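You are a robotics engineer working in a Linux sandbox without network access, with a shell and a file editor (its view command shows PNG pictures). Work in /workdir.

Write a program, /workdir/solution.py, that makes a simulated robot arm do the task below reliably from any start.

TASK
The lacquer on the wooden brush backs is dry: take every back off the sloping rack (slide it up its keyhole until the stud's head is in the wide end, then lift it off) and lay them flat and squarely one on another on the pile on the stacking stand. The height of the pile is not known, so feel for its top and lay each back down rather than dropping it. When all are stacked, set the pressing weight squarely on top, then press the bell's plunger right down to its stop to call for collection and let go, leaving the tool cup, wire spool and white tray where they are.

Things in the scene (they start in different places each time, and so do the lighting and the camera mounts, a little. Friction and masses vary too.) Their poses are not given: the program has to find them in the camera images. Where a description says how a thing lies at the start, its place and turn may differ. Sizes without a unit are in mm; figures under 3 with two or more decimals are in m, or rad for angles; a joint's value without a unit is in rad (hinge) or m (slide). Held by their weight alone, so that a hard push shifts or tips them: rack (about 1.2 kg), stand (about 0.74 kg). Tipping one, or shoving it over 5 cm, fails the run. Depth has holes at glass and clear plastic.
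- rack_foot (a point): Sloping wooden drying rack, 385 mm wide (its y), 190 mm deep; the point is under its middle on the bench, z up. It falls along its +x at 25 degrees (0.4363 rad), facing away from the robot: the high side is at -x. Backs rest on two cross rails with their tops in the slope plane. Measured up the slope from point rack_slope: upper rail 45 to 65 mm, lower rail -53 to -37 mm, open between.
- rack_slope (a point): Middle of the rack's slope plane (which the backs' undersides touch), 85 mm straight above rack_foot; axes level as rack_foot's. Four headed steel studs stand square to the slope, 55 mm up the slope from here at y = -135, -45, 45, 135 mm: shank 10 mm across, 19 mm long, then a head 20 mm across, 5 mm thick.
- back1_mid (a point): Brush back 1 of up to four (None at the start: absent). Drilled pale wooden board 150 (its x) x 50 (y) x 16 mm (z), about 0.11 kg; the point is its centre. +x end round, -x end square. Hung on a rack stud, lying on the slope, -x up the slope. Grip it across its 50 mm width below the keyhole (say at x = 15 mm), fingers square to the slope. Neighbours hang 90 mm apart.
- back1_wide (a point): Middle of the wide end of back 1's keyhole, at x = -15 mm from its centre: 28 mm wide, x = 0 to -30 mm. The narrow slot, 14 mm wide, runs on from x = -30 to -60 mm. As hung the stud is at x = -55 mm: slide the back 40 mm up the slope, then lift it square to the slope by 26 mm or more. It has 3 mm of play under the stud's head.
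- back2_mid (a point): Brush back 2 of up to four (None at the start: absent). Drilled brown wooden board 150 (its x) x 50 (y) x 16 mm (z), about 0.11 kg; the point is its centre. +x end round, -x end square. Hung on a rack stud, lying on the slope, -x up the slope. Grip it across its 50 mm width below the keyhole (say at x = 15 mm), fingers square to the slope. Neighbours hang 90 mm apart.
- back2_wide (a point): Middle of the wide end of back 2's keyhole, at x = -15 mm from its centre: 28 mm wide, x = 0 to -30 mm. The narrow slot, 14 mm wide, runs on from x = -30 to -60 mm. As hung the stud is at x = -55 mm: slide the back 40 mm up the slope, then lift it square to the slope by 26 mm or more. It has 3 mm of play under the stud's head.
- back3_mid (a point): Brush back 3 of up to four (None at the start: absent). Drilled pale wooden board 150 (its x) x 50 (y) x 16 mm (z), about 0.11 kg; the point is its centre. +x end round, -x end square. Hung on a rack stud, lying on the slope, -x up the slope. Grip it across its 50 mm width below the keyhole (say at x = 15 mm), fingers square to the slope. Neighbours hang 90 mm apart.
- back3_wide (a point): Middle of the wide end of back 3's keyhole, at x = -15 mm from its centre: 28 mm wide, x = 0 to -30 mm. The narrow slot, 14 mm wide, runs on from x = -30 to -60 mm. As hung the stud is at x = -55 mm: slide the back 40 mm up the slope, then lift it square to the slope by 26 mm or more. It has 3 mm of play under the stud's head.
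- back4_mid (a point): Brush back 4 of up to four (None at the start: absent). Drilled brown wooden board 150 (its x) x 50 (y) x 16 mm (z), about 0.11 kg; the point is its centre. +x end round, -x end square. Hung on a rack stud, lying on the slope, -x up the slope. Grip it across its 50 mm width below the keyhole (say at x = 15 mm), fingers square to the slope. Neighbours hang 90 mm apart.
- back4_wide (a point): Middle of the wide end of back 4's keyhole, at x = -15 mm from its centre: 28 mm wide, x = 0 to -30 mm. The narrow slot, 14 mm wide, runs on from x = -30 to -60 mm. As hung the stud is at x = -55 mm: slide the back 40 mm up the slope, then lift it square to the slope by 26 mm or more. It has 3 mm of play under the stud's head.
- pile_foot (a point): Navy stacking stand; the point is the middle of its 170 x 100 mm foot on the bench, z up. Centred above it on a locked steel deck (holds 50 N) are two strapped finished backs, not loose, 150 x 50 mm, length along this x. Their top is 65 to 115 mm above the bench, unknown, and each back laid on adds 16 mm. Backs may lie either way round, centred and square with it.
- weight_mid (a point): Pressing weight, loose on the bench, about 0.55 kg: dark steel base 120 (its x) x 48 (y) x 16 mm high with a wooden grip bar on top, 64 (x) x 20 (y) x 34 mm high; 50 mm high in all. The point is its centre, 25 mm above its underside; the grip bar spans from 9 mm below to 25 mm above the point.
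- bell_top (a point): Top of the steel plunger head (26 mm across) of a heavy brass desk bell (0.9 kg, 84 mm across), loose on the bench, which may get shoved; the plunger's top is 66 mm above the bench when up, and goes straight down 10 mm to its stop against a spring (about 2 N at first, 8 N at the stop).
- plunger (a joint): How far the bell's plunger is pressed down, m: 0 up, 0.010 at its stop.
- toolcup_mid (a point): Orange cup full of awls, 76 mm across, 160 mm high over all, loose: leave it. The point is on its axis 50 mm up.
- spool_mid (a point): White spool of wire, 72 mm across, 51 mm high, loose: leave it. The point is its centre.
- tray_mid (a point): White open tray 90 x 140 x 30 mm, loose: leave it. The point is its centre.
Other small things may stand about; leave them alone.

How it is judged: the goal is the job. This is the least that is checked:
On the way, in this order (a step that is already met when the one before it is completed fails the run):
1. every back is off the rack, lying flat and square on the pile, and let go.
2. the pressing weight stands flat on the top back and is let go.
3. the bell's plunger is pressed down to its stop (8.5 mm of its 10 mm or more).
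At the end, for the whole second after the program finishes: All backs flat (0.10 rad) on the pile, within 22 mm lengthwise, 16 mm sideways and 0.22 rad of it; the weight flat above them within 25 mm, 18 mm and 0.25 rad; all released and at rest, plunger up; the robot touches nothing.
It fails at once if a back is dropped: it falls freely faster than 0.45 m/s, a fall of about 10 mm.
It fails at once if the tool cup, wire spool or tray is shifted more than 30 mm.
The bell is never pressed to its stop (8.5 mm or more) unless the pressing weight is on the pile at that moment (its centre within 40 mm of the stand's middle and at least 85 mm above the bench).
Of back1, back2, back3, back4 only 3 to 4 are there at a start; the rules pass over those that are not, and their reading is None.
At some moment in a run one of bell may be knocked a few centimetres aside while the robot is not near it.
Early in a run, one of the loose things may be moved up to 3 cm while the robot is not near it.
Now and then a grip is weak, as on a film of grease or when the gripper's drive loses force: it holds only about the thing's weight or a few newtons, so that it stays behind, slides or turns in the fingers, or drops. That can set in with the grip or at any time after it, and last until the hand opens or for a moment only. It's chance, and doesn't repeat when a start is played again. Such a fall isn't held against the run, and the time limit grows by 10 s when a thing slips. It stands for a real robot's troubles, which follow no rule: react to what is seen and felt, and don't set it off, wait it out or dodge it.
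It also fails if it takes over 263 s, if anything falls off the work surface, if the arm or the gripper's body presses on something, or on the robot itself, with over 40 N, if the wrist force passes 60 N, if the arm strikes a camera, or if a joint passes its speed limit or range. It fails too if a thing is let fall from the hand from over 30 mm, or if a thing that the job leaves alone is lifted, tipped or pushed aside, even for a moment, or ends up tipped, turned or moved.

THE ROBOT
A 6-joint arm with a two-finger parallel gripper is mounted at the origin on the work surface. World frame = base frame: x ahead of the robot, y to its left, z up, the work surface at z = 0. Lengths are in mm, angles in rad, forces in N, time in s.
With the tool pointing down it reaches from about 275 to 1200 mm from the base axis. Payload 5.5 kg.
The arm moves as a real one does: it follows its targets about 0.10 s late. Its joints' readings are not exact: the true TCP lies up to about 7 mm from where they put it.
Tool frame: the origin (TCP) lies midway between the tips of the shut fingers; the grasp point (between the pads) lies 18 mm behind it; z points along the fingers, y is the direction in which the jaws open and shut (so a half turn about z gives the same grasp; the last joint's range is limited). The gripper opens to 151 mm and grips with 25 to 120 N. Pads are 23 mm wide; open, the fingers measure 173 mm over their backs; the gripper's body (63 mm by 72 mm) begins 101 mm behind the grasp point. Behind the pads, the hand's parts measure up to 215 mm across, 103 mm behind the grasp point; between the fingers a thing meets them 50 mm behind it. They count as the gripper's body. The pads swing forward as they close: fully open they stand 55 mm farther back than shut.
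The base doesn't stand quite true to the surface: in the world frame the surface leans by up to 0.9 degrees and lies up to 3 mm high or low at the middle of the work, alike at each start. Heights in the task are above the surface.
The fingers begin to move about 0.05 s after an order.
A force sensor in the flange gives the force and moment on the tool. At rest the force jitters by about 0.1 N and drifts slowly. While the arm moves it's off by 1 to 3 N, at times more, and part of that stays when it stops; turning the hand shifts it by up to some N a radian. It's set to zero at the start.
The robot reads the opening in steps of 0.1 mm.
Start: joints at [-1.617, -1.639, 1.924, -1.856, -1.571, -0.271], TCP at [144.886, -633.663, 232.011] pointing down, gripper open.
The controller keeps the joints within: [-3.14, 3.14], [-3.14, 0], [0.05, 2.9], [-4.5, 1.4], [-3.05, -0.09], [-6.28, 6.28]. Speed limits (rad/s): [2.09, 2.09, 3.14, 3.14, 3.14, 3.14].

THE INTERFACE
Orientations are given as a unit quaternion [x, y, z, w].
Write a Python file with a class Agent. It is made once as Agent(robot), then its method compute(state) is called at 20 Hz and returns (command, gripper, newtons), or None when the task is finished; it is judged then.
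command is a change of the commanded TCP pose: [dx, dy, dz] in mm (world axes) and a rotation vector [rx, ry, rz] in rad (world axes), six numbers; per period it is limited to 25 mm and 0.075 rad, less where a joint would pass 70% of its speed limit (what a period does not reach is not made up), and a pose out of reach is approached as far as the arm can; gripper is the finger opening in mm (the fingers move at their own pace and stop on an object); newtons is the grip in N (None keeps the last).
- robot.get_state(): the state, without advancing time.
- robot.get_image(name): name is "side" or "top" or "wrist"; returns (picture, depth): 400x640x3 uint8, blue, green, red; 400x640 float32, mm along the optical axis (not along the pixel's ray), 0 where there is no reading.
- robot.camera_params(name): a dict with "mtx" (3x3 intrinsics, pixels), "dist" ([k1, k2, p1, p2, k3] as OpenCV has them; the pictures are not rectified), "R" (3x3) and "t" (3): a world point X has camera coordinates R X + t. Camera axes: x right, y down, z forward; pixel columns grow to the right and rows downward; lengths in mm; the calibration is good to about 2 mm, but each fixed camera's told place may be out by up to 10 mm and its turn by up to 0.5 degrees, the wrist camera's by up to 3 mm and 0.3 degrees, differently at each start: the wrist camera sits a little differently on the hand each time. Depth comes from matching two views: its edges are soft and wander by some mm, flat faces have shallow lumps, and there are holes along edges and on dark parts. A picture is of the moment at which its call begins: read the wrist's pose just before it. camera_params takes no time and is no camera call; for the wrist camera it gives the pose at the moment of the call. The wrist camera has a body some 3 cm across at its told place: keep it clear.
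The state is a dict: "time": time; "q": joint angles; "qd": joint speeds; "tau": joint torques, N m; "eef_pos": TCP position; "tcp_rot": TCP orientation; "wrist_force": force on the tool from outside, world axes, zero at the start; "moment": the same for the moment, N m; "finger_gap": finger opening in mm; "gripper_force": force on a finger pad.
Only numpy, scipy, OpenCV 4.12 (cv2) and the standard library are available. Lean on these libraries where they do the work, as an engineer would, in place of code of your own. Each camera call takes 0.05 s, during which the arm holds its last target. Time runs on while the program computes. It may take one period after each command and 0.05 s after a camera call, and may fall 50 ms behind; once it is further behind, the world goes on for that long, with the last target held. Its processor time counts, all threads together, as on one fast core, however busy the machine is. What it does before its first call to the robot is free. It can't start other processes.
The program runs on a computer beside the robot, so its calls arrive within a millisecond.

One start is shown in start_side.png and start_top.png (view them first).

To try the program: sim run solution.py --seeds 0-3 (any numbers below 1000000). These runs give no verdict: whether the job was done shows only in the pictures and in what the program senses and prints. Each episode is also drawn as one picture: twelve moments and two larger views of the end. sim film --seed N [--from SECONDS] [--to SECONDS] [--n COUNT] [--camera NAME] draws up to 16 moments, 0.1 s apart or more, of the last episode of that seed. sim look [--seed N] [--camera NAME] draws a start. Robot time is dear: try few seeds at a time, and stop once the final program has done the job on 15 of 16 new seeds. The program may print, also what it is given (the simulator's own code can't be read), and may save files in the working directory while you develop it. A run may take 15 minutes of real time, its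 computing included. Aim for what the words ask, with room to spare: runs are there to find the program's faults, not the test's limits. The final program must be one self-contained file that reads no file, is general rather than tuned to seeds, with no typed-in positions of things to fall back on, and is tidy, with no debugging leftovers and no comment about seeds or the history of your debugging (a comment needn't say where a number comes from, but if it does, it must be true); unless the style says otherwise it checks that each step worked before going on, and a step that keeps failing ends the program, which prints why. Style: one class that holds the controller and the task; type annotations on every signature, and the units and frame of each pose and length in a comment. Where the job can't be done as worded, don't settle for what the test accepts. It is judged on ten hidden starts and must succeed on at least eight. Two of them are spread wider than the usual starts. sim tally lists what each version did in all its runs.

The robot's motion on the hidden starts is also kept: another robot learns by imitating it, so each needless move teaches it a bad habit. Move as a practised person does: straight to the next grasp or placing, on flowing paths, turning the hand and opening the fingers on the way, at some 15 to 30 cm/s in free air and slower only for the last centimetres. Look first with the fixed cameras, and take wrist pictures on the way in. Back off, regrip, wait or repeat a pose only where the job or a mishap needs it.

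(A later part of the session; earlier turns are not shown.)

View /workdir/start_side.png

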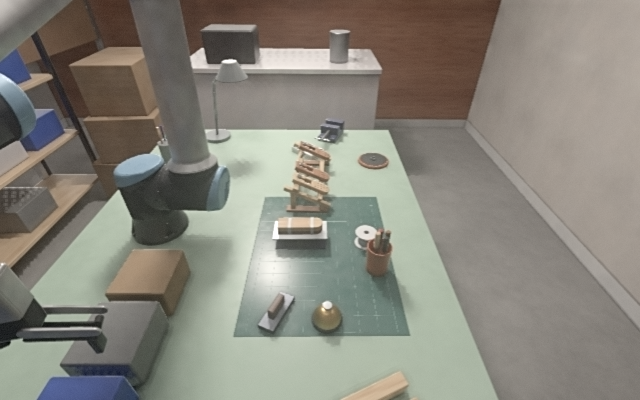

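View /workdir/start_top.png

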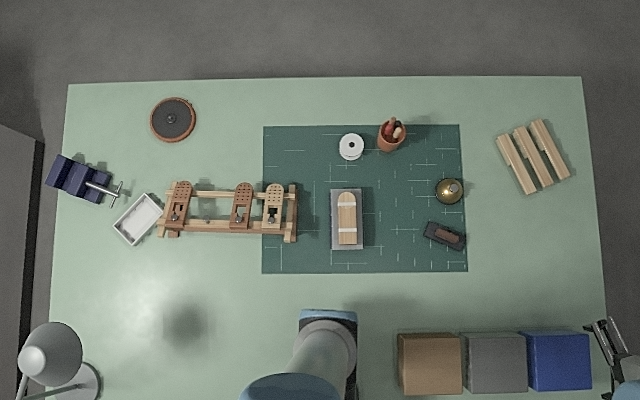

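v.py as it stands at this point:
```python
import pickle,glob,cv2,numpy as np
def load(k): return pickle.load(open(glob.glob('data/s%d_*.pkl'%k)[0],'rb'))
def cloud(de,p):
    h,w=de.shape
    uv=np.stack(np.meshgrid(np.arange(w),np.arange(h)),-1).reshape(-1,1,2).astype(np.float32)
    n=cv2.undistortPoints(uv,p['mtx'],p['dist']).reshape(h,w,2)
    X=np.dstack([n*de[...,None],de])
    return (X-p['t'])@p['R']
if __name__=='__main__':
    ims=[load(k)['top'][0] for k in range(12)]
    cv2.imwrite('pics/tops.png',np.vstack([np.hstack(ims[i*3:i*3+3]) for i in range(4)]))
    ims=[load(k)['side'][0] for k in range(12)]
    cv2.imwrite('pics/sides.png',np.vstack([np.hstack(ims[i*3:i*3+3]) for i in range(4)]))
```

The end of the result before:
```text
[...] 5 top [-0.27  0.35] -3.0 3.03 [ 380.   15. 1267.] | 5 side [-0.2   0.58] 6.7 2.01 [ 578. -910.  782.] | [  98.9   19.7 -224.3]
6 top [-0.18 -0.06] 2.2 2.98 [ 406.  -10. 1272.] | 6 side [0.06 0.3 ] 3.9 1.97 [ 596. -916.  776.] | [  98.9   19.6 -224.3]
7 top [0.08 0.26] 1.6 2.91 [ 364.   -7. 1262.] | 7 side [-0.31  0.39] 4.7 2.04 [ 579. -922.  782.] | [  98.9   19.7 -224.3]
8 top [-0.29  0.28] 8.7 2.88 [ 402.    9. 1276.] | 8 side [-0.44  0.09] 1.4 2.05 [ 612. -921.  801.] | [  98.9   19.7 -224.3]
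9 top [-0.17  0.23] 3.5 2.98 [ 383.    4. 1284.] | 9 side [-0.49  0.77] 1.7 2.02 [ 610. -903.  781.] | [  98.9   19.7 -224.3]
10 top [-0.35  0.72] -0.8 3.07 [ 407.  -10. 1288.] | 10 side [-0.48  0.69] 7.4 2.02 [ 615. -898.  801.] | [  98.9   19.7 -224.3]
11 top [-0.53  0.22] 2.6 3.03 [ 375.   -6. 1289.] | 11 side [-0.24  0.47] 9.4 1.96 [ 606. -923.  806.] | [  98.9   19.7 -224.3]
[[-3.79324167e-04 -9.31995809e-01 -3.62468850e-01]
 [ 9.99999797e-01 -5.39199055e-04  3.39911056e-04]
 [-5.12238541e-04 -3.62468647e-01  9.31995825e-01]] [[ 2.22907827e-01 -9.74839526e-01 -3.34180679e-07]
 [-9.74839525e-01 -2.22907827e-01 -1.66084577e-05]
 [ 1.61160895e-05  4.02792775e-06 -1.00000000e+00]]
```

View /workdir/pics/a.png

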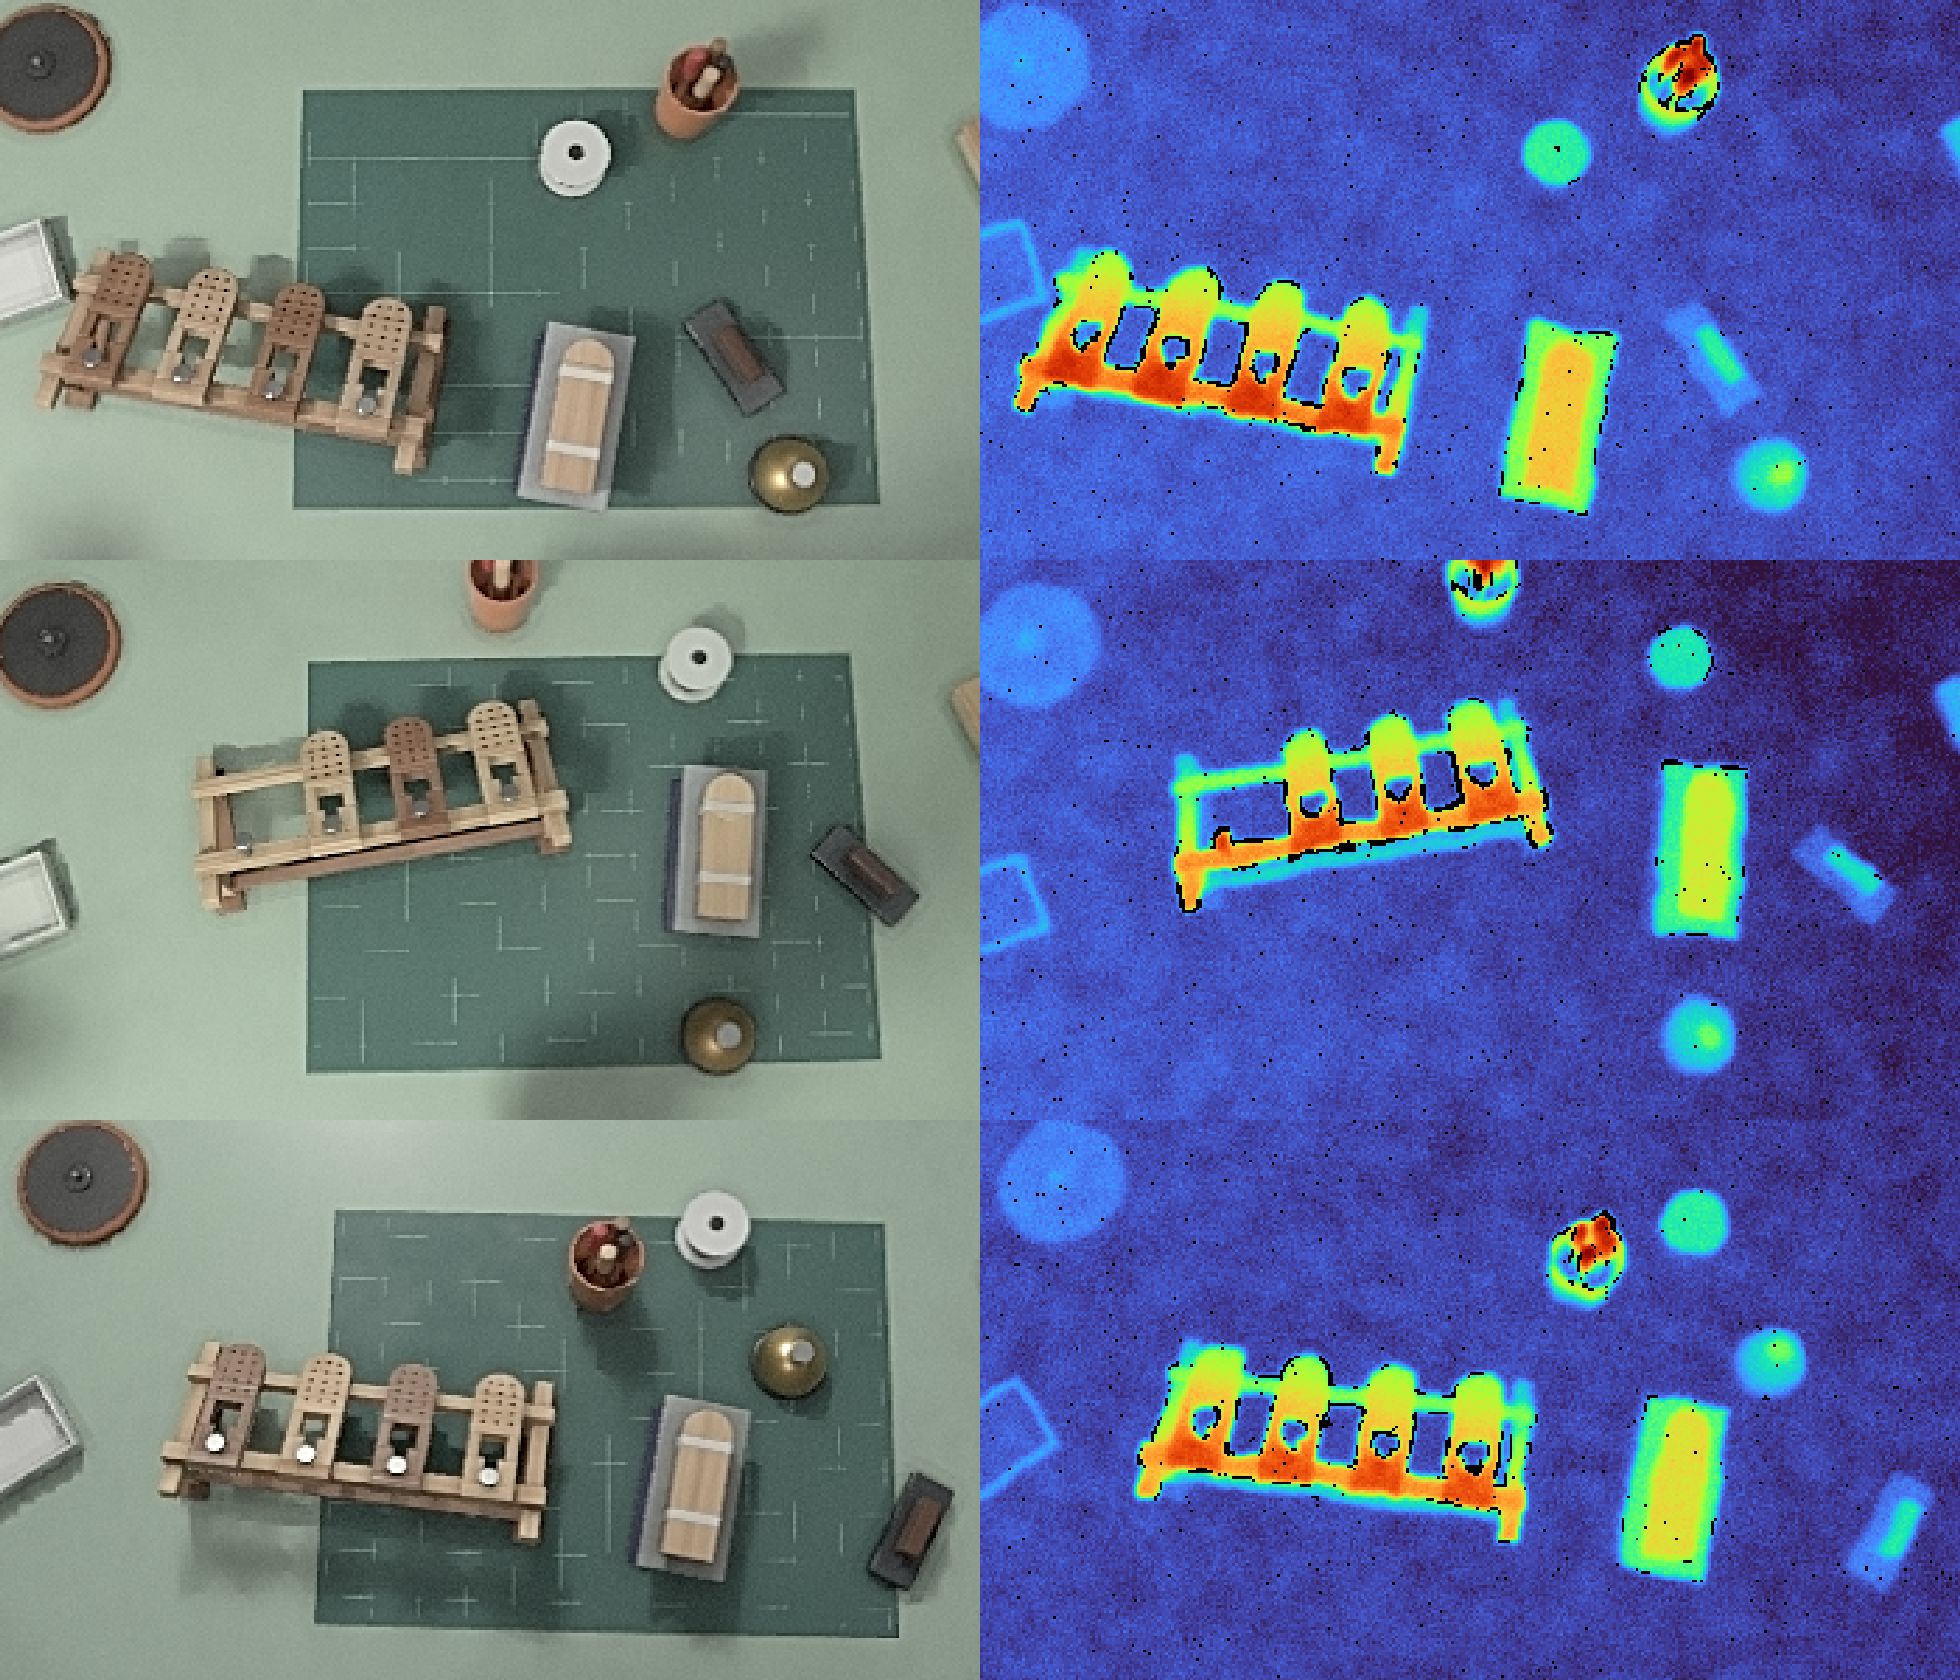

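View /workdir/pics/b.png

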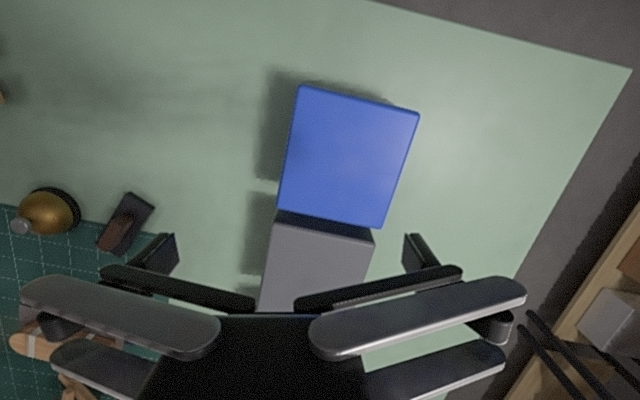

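```bash
cd /workdir; cat > v3.py <<'E'
from v import *
d=load(0); im,de,p=d['top']; P=cloud(cv2.medianBlur(de,3),p)
for n,(u,v) in dict(s4=(93,357),s1=(366,404),pile=(577,415),pile_end=(586,350),w=(738,353),wend=(725,332),b=(803,473)).items():
    print(n,P[int(100+v/2.8),int(150+u/2.8)].round())
E
python3 v3.py
```

```text
s4 [507. 367. 137.]
s1 [459. 104. 134.]
pile [ 448. -102.   99.]
pile_end [ 511. -112.  101.]
w [ 511. -273.   53.]
wend [ 536. -260.   48.]
b [ 390. -329.   71.]
```

```bash
cd /workdir; cat > explore.py <<'E'
import numpy as np, pickle
from scipy.spatial.transform import Rotation as Ro
def ori(yaw,tilt=0): return Ro.from_euler('ZY',[yaw,tilt])*Ro.from_euler('x',np.pi)
class Agent:
    def __init__(s, robot):
        s.r=robot; s.g=s.task(); s.shots={}; s.log=[]; s.gap=151; s.N=40
    def shot(s,n):
        st=s.r.get_state(); p=s.r.camera_params('wrist'); im,de=s.r.get_image('wrist'); s.shots[n]=(im,de,p,st)
    def go(s,p,R,T,shot=None):
        p0,R0=s.p.copy(),s.R; rv=(R*R0.inv()).as_rotvec(); n=int(T*20)
        for i in range(1,n+6):
            u=min(1,i/n); u=u*u*(3-2*u)
            q=p0+(np.array(p)-p0)*u; Q=Ro.from_rotvec(rv*u)*R0
            c=np.r_[q-s.p,(Q*s.R.inv()).as_rotvec()]; s.p,s.R=q,Q
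            if shot and i==n//2: s.shot(shot+'_mov')
            yield c
        if shot: s.shot(shot)
    def task(s):
        s.shot('start'); s.gap=45
        yield from s.go([390,-329,200],ori(-.6),2,'bell')
        yield from s.go([511,-273,150],ori(.48),1.6,'weight')
        s.gap=76
        yield from s.go([448,-102,230],ori(-.16),1.4,'pile')
        yaw=-np.arctan2(48,263); R=ori(yaw,.4363); M=R.as_matrix()
        top=np.array([459,104,128.])+M[:,0]*67+M[:,2]*8
        yield from s.go(top-M[:,2]*130,R,1.5,'rack130')
        yield from s.go(top-M[:,2]*40,R,1,'rack40')
        s.gap=50
        yield from s.go(s.p,R,.5,'g50')
        s.gap=0
        yield from s.go(s.p,R,.8,'g0')
        pickle.dump((s.shots,s.log),open('/workdir/data/ex0.pkl','wb'))
    def compute(s, st):
        if not s.log: s.p=st['eef_pos'].copy(); s.R=Ro.from_quat(st['tcp_rot'])
        s.log.append((st,s.p.copy()))
        c=next(s.g,None)
        return None if c is None else (c,s.gap,s.N)
E
sim run explore.py --seeds 0
cat > v4.py <<'E'
from v import *
S,log=pickle.load(open('data/ex0.pkl','rb'))
def pan(n):
    im,de,p,st=S[n]; z=cloud(de,p)[...,2]; c=cv2.applyColorMap(np.clip((z+10)*1.5,0,255).astype(np.uint8),cv2.COLORMAP_TURBO); c[de==0]=0
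    return np.vstack([im,c])
cv2.imwrite('pics/a.png',np.vstack([np.hstack([pan(n) for n in r]) for r in (['bell','weight','pile'],['rack130','rack40','g0'])]))
for st,p in log[::4]: print(round(st['time'],2),(st['eef_pos']-p).round(1),st['wrist_force'].round(1),st['moment'].round(3),st['finger_gap'],round(st['gripper_force'],1))
E
python3 v4.py
```

View /workdir/pics/a.png

```text
seed 0: ran (12.6 s)
  peaks (forces smoothed over 0.04 s; joint_speed as a share of its limit): {'wrist_N': 3.94, 'joint_speed': 0.27}
seed 0 drawn, picture: /workdir/pics/film_13_0.png
1 run
0.0 [0. 0. 0.] [0. 0. 0.] [-0.    -0.001  0.   ] 150.763 0.0
0.25 [-4.5 -5.6  0.6] [-0.8 -1.  -0.1] [-0.144  0.126 -0.009] 134.285 0.0
0.45 [ -9.7 -12.1   1.2] [-0.8 -0.7  0.5] [-0.115  0.119 -0.007] 99.938 0.0
0.65 [-13.5 -16.9   1.8] [-1.7  0.5  0. ] [-0.084  0.091 -0.002] 64.521 0.0
0.85 [-15.9 -20.    2.1] [-1.4 -1.3  0.2] [-0.05   0.077  0.   ] 45.047 0.0
1.1 [-11.5 -14.5   1.6] [-3.1 -0.8 -0.4] [-0.122  0.247  0.009] 45.047 0.0
1.3 [-16.7 -21.1   2.2] [-3.9 -0.4 -0.3] [0.001 0.09  0.015] 45.047 0.0
1.5 [-15. -19.   2.] [-2.9  1.  -0.2] [0.059 0.069 0.017] 45.047 0.0
1.7 [-12.1 -15.2   1.6] [-3.4 -0.2 -0.2] [0.049 0.054 0.023] 45.047 0.0
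1.9 [-7.7 -9.6  1. ] [-3.1 -0.3 -0.1] [0.082 0.028 0.017] 45.047 0.0
2.1 [-2.  -2.4  0.3] [-3.8 -0.1 -0. ] [0.124 0.021 0.024] 45.047 0.0
2.3 [0. 0. 0.] [-4.7 -0.6 -0.2] [-0.017  0.137  0.021] 45.047 0.0
2.55 [-2.2 -1.1  1. ] [-4.9 -1.2 -0.1] [-0.07   0.209  0.021] 45.047 0.0
2.75 [-6.3 -3.   2.6] [-5.  -0.7 -0.4] [-0.065  0.213  0.027] 45.047 0.0
2.95 [-9.  -4.2  3.8] [-5.2 -1.5  0.5] [-0.07   0.194  0.035] 45.047 0.0
3.15 [-10.4  -4.9   4.3] [-5.8 -2.1 -0.5] [-0.088  0.204  0.053] 45.047 0.0
3.4 [-10.3  -4.9   4.4] [-7.3 -3.8  0.5] [-0.116  0.234  0.054] 45.047 0.0
3.6 [-9.2 -4.3  3.8] [-7.4 -4.3 -1.1] [-0.139  0.185  0.068] 45.047 0.0
3.8 [-6.6 -3.1  2.7] [-6.4 -5.4  0.2] [-0.149  0.164  0.078] 45.047 0.0
4.0 [-2.7 -1.2  1.1] [-7.2 -5.  -0.4] [-0.15   0.129  0.079] 45.047 0.0
4.2 [-0.1  0.  -0. ] [-6.9 -5.8  0.1] [-0.192  0.197  0.082] 45.047 0.0
4.45 [ 0.8 -2.2 -1. ] [-6.4 -6.3 -0.5] [-0.32   0.155  0.079] 51.36 0.0
4.65 [ 3.5 -9.7 -4.6] [-5.9 -6.6 -0.9] [-0.338  0.159  0.081] 75.97 0.0
4.85 [  5.4 -14.7  -6.9] [-6.3 -6.7 -1. ] [-0.272  0.169  0.055] 75.97 0.0
5.1 [  4.5 -11.7  -5.2] [-7.  -5.4 -0.9] [-0.322  0.129  0.07 ] 75.97 0.0
5.3 [  6.1 -16.4  -7.7] [-5.6 -4.2 -0.9] [-0.098  0.192  0.06 ] 75.97 0.0
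5.5 [  4.9 -13.1  -6. ] [-7.1 -3.3 -0.1] [-0.026  0.209  0.044] 75.97 0.0
5.7 [ 2.6 -6.9 -3.1] [-6.2 -2.2  0.3] [0.041 0.216 0.039] 75.97 0.0
5.9 [ 0.2 -0.3 -0. ] [-5.8 -2.7  0.2] [-0.029  0.183  0.042] 75.97 0.0
6.15 [-0.4 -0.6  0.1] [-5.7 -3.  -0.3] [-0.122  0.201  0.039] 75.97 0.0
6.35 [-5.  -7.7  0.9] [-7.1 -3.4  0.7] [-0.21   0.281  0.043] 75.97 0.0
6.55 [ -8.7 -13.4   1.5] [-7.8 -3.9  0.1] [-0.189  0.087  0.061] 75.97 0.0
6.75 [-10.8 -16.7   2. ] [-6.2 -3.1  1. ] [-0.174 -0.203  0.067] 75.97 0.0
7.0 [-10.9 -16.7   1.9] [-6.9 -3.   1.7] [-0.28  -0.393  0.096] 75.97 0.0
7.2 [-10.1 -15.7   1.8] [-5.9 -2.1  1.7] [-0.16  -0.823  0.053] 75.97 0.0
7.4 [ -7.3 -11.4   1.2] [-5.3 -1.9  2.7] [-0.187 -1.093  0.038] 75.97 0.0
7.6 [-3.  -4.7  0.4] [-4.6 -1.7  1.5] [-0.145 -1.293  0.009] 75.97 0.0
7.8 [-0.  -0.1 -0.1] [-5.2 -2.1  2. ] [-0.258 -1.183  0.068] 75.97 0.0
8.05 [ 1.  -0.2  2. ] [-5.1 -2.1  2.4] [-0.272 -1.172  0.067] 75.97 0.0
8.25 [ 3.9 -0.7  8.3] [-5.1 -3.   3.2] [-0.271 -1.166  0.082] 75.97 0.0
8.5 [ 3.2 -0.6  7.5] [-5.4 -1.9  2. ] [-0.257 -1.145  0.064] 75.97 0.0
8.7 [ 4.9 -0.9 10.5] [-5.5 -2.8  2.6] [-0.262 -1.149  0.078] 75.97 0.0
8.9 [ 2.7 -0.5  6. ] [-5.8 -2.9  1.5] [-0.283 -1.159  0.082] 75.97 0.0
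9.1 [-0.1  0.   0.2] [-5.9 -2.3  2. ] [-0.281 -1.157  0.092] 75.97 0.0
9.35 [-0. -0. -0.] [-5.4 -2.5  2.5] [-0.276 -1.163  0.093] 75.97 0.0
9.6 [-0. -0.  0.] [-5.5 -2.5  2.6] [-0.271 -1.161  0.085] 49.969 0.0
9.8 [ 0. -0.  0.] [-5.5 -2.3  2.3] [-0.272 -1.167  0.081] 49.969 0.0
10.0 [ 0. -0.  0.] [-5.4 -2.6  2.5] [-0.27 -1.16  0.08] 49.969 0.0
10.25 [ 0. -0.  0.] [-5.8 -2.5  2.7] [-0.274 -1.169  0.081] 43.656 0.0
10.45 [ 0. -0.  0.] [-5.6 -2.4  2.4] [-0.278 -1.161  0.086] 11.663 0.0
10.7 [ 0. -0.  0.] [-5.4 -2.4  2.5] [-0.263 -1.164  0.098] -0.0 0.0
10.9 [-0. -0.  0.] [-5.5 -2.3  2.7] [-0.284 -1.171  0.08 ] 0.0 0.0
11.1 [ 0. -0.  0.] [-5.5 -2.7  2.6] [-0.28  -1.164  0.092] 0.0 0.0
```

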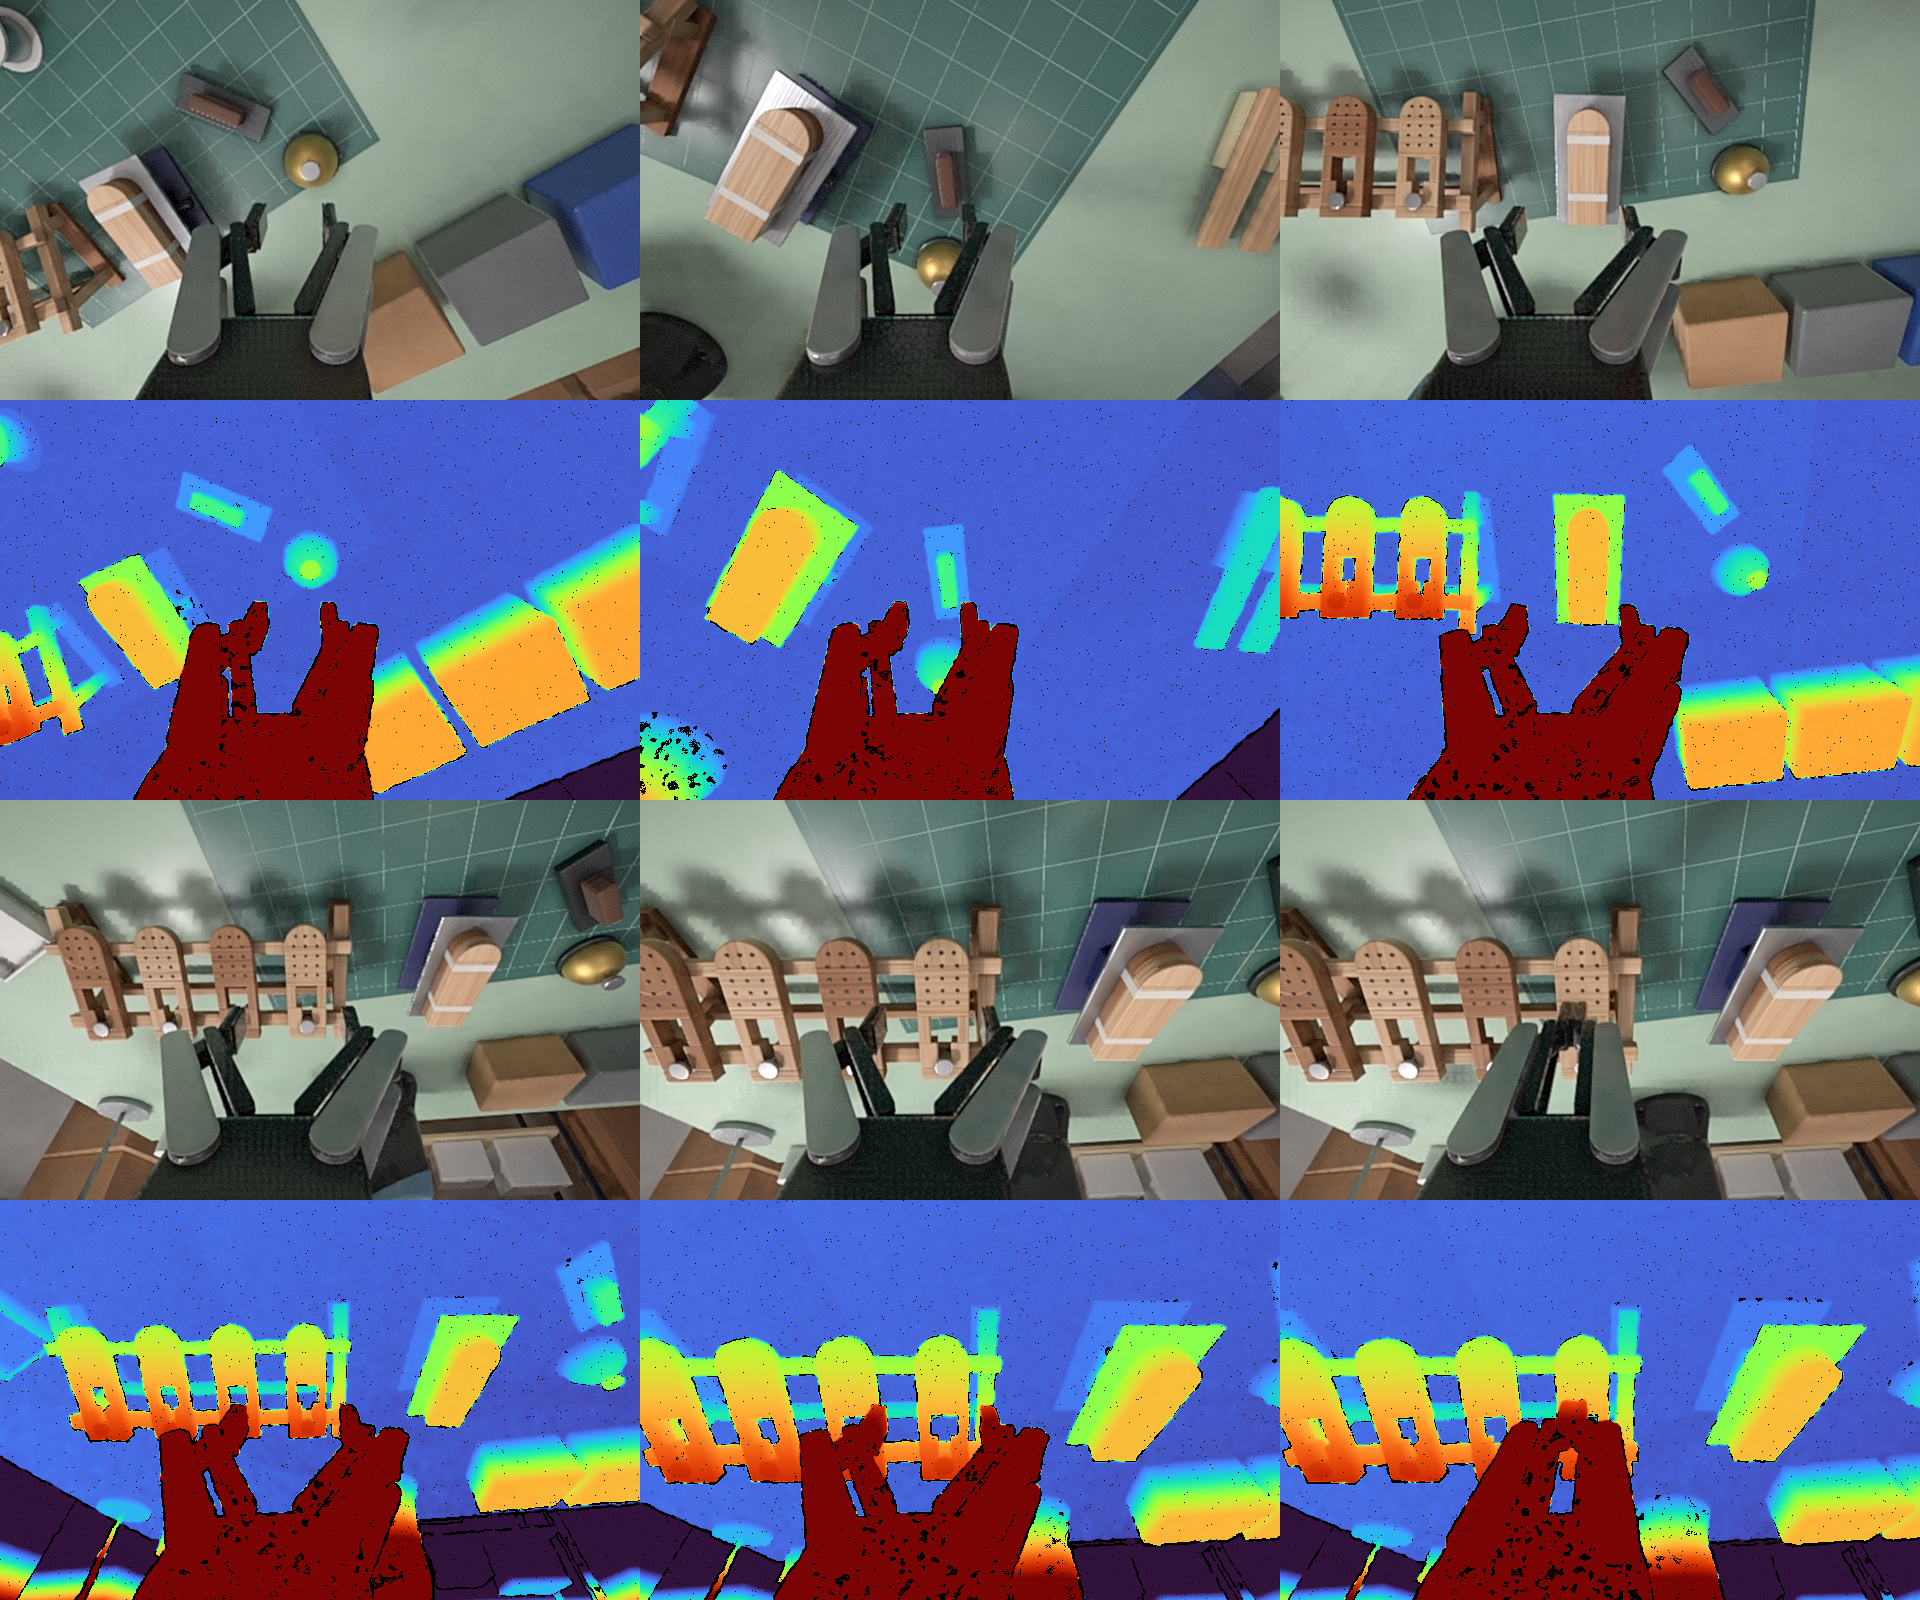

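```bash
cd /workdir; cat > v5.py <<'E'
from v import *
from scipy.spatial.transform import Rotation as Ro
S,log=pickle.load(open('data/ex0.pkl','rb'))
def ortho(n,o,R,hx,hy,zr,sc=3,ax=(0,1,2)):
    im,de,p,st=S[n]; L=((cloud(de,p)-o)@R)[...,ax]; m=(de>0)&(abs(L[...,0])<hx)&(abs(L[...,1])<hy)&(L[...,2]<zr[1]+5)
    Q=L[m];C=im[m]; k=np.argsort(Q[:,2]); a=np.zeros((2*hx*sc,2*hy*sc,3),np.uint8); b=a.copy()
    Z=cv2.applyColorMap(np.clip((Q[:,2]-zr[0])*255/(zr[1]-zr[0]),0,255).astype(np.uint8),cv2.COLORMAP_TURBO)[:,0]
    for i in k:
        c=(int((hy-Q[i,1])*sc),int((hx-Q[i,0])*sc)); cv2.circle(a,c,2,C[i].tolist(),-1); cv2.circle(b,c,2,Z[i].tolist(),-1)
    for g in range(-200,201,20):
        for I in (b,):
            cv2.line(I,((hy-g)*sc,0),((hy-g)*sc,9999),(255,255,255) if g==0 else (90,90,90));cv2.line(I,(0,(hx-g)*sc),(9999,(hx-g)*sc),(255,255,255) if g==0 else (90,90,90))
    return a,b
yaw=-np.arctan2(48,263);R=Ro.from_euler('ZY',[yaw,.4363]).as_matrix()
o=np.array([483,235.5,129.5])+R@[55,0,-24]
a,b=ortho('rack130',o,R,120,220,(-60,30),2)
r1=np.hstack([a,b])
a,b=ortho('pile',[448,-102,0],Ro.from_euler('z',-.16).as_matrix(),100,60,(0,110))
c,d=ortho('weight',[511,-273,0],Ro.from_euler('z',.48).as_matrix(),100,40,(0,60))
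e,f=ortho('bell',[390,-329,0],np.eye(3),100,50,(0,70))
r2=np.hstack([a,b,c,d,e,f])
r3=[]
for n in ('start','pile'):
    st=S[n][3]; r3+=ortho(n,st['eef_pos'],Ro.from_quat(st['tcp_rot']).as_matrix()@np.diag([1,-1,-1]),50,110 ,(-10,130),4)[1:]
r3=np.hstack(r3)
W=1800
cv2.imwrite('pics/a.png',np.vstack([np.pad(r,((0,0),(0,W-r.shape[1]),(0,0))) for r in (r1,r2,r3)]))
for n in S:
    im,de,p,st=S[n];P=cloud(de,p);m=(de>0)&(abs(P[...,2])<12)&(P[...,0]>300)&(P[...,0]<900)&(abs(P[...,1])<500); Q=P[m]
    for i in range(3):
        A=np.c_[Q[:,0]-550,Q[:,1],np.ones(len(Q))]; c=np.linalg.lstsq(A,Q[:,2],rcond=None)[0]; r=Q[:,2]-A@c; Q=Q[abs(r)<2.5*r.std()]
    m=(de>0)&(np.hypot(P[...,0]-390,P[...,1]+329)<30)&(P[...,2]>58)&(P[...,2]<80)
    m2=(de>0)&(np.hypot(P[...,0]-448,P[...,1]+102)<90)&(P[...,2]>88)&(P[...,2]<105)
    print(n,np.degrees(c[:2]).round(2),c[2].round(1),r.std().round(2),P[m].mean(0).round(1) if m.any() else '',np.round(np.hstack(cv2.minAreaRect(P[m2][:,:2].astype('f4'))),1) if m2.any() else '',np.median(P[m2][:,2]))
im,de,p,st=S['bell'];P=cloud(de,p);m=(de>0)&(np.hypot(P[...,0]-390,P[...,1]+329)<30)&(P[...,2]>58)&(P[...,2]<80);c=P[m].mean(0);r=np.hypot(*(P[...,:2]-c[:2]).transpose(2,0,1))
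print([(k,np.median(P[(de>0)&(abs(r-k)<1.5)&(P[...,2]<80)][:,2]).round()) for k in range(0,50,3)])
E
python3 v5.py 2>&1 | sed 's/np.float64//g'
```

View /workdir/pics/a.png

```text
start [-0.22  0.01] 6.5 0.99  [ 474.  -142.2  116.    62.    16.6] 99.24390573065865
bell_mov [-0.1   0.03] 7.4 0.97 [ 378.4 -337.    70.9] [ 442.7 -100.7   72.1  153.5   79.4] 100.84104968112325
bell [ 0.1  -0.02] 8.6 0.9 [ 382.9 -337.8   71.5] [ 438.2 -117.1   93.5  155.5   80.6] 102.43151494698262
weight_mov [0.02 0.05] 8.8 0.88 [ 385.5 -342.4   69.7] [ 437.6 -104.4  154.7   90.3    4.2] 102.4012555109417
weight [-0.09  0.05] 8.9 0.85 [ 386.7 -331.9   70.5] [ 439.4 -107.7   58.7  161.7   79.4] 102.55918487322316
pile_mov [-0.02  0.06] 9.3 0.87  [ 447.8 -119.1   75.3  138.5   79. ] 102.84180017540257
pile [0.17 0.05] 9.8 0.95 [ 386.4 -336.3   71.4] [ 441.4 -108.4   52.6  156.5   79. ] 103.27976544646626
rack130_mov [0.24 0.15] 9.9 0.92 [ 388.1 -335.5   71. ] [ 443.2 -108.1   58.3  156.4   79.2] 103.09581153923878
rack130 [0.41 0.21] 9.4 0.84 [ 390.6 -333.3   68.7] [ 439.9 -111.1   61.5  164.9   78.9] 101.77592136459049
rack40_mov [0.4  0.21] 9.4 0.82 [ 390.5 -332.2   68.5] [ 440.2 -112.5   64.7  163.9   79.1] 101.71087091838979
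rack40 [0.37 0.21] 9.6 0.74  [ 439.4 -114.5   68.2  164.5   78.8] 102.17503573652863
g50_mov [0.37 0.21] 9.6 0.75  [ 439.5 -114.8   68.9  164.9   79. ] 102.19932305678988
g50 [0.37 0.21] 9.6 0.75  [ 439.6 -114.1   67.9  165.2   78.6] 102.22071335632953
g0_mov [0.38 0.21] 9.6 0.75  [ 439.6 -113.8   68.4  166.3   80. ] 102.21173553094648
g0 [0.38 0.21] 9.6 0.75  [ 439.1 -113.9   67.1  166.2   79. ] 102.17412234937223
[(0, (74.0)), (3, (74.0)), (6, (74.0)), (9, (74.0)), (12, (65.0)), (15, (54.0)), (18, (52.0)), (21, (51.0)), (24, (49.0)), (27, (47.0)), (30, (44.0)), (33, (38.0)), (36, (30.0)), (39, (17.0)), (42, (11.0)), (45, (9.0)), (48, (9.0))]
```

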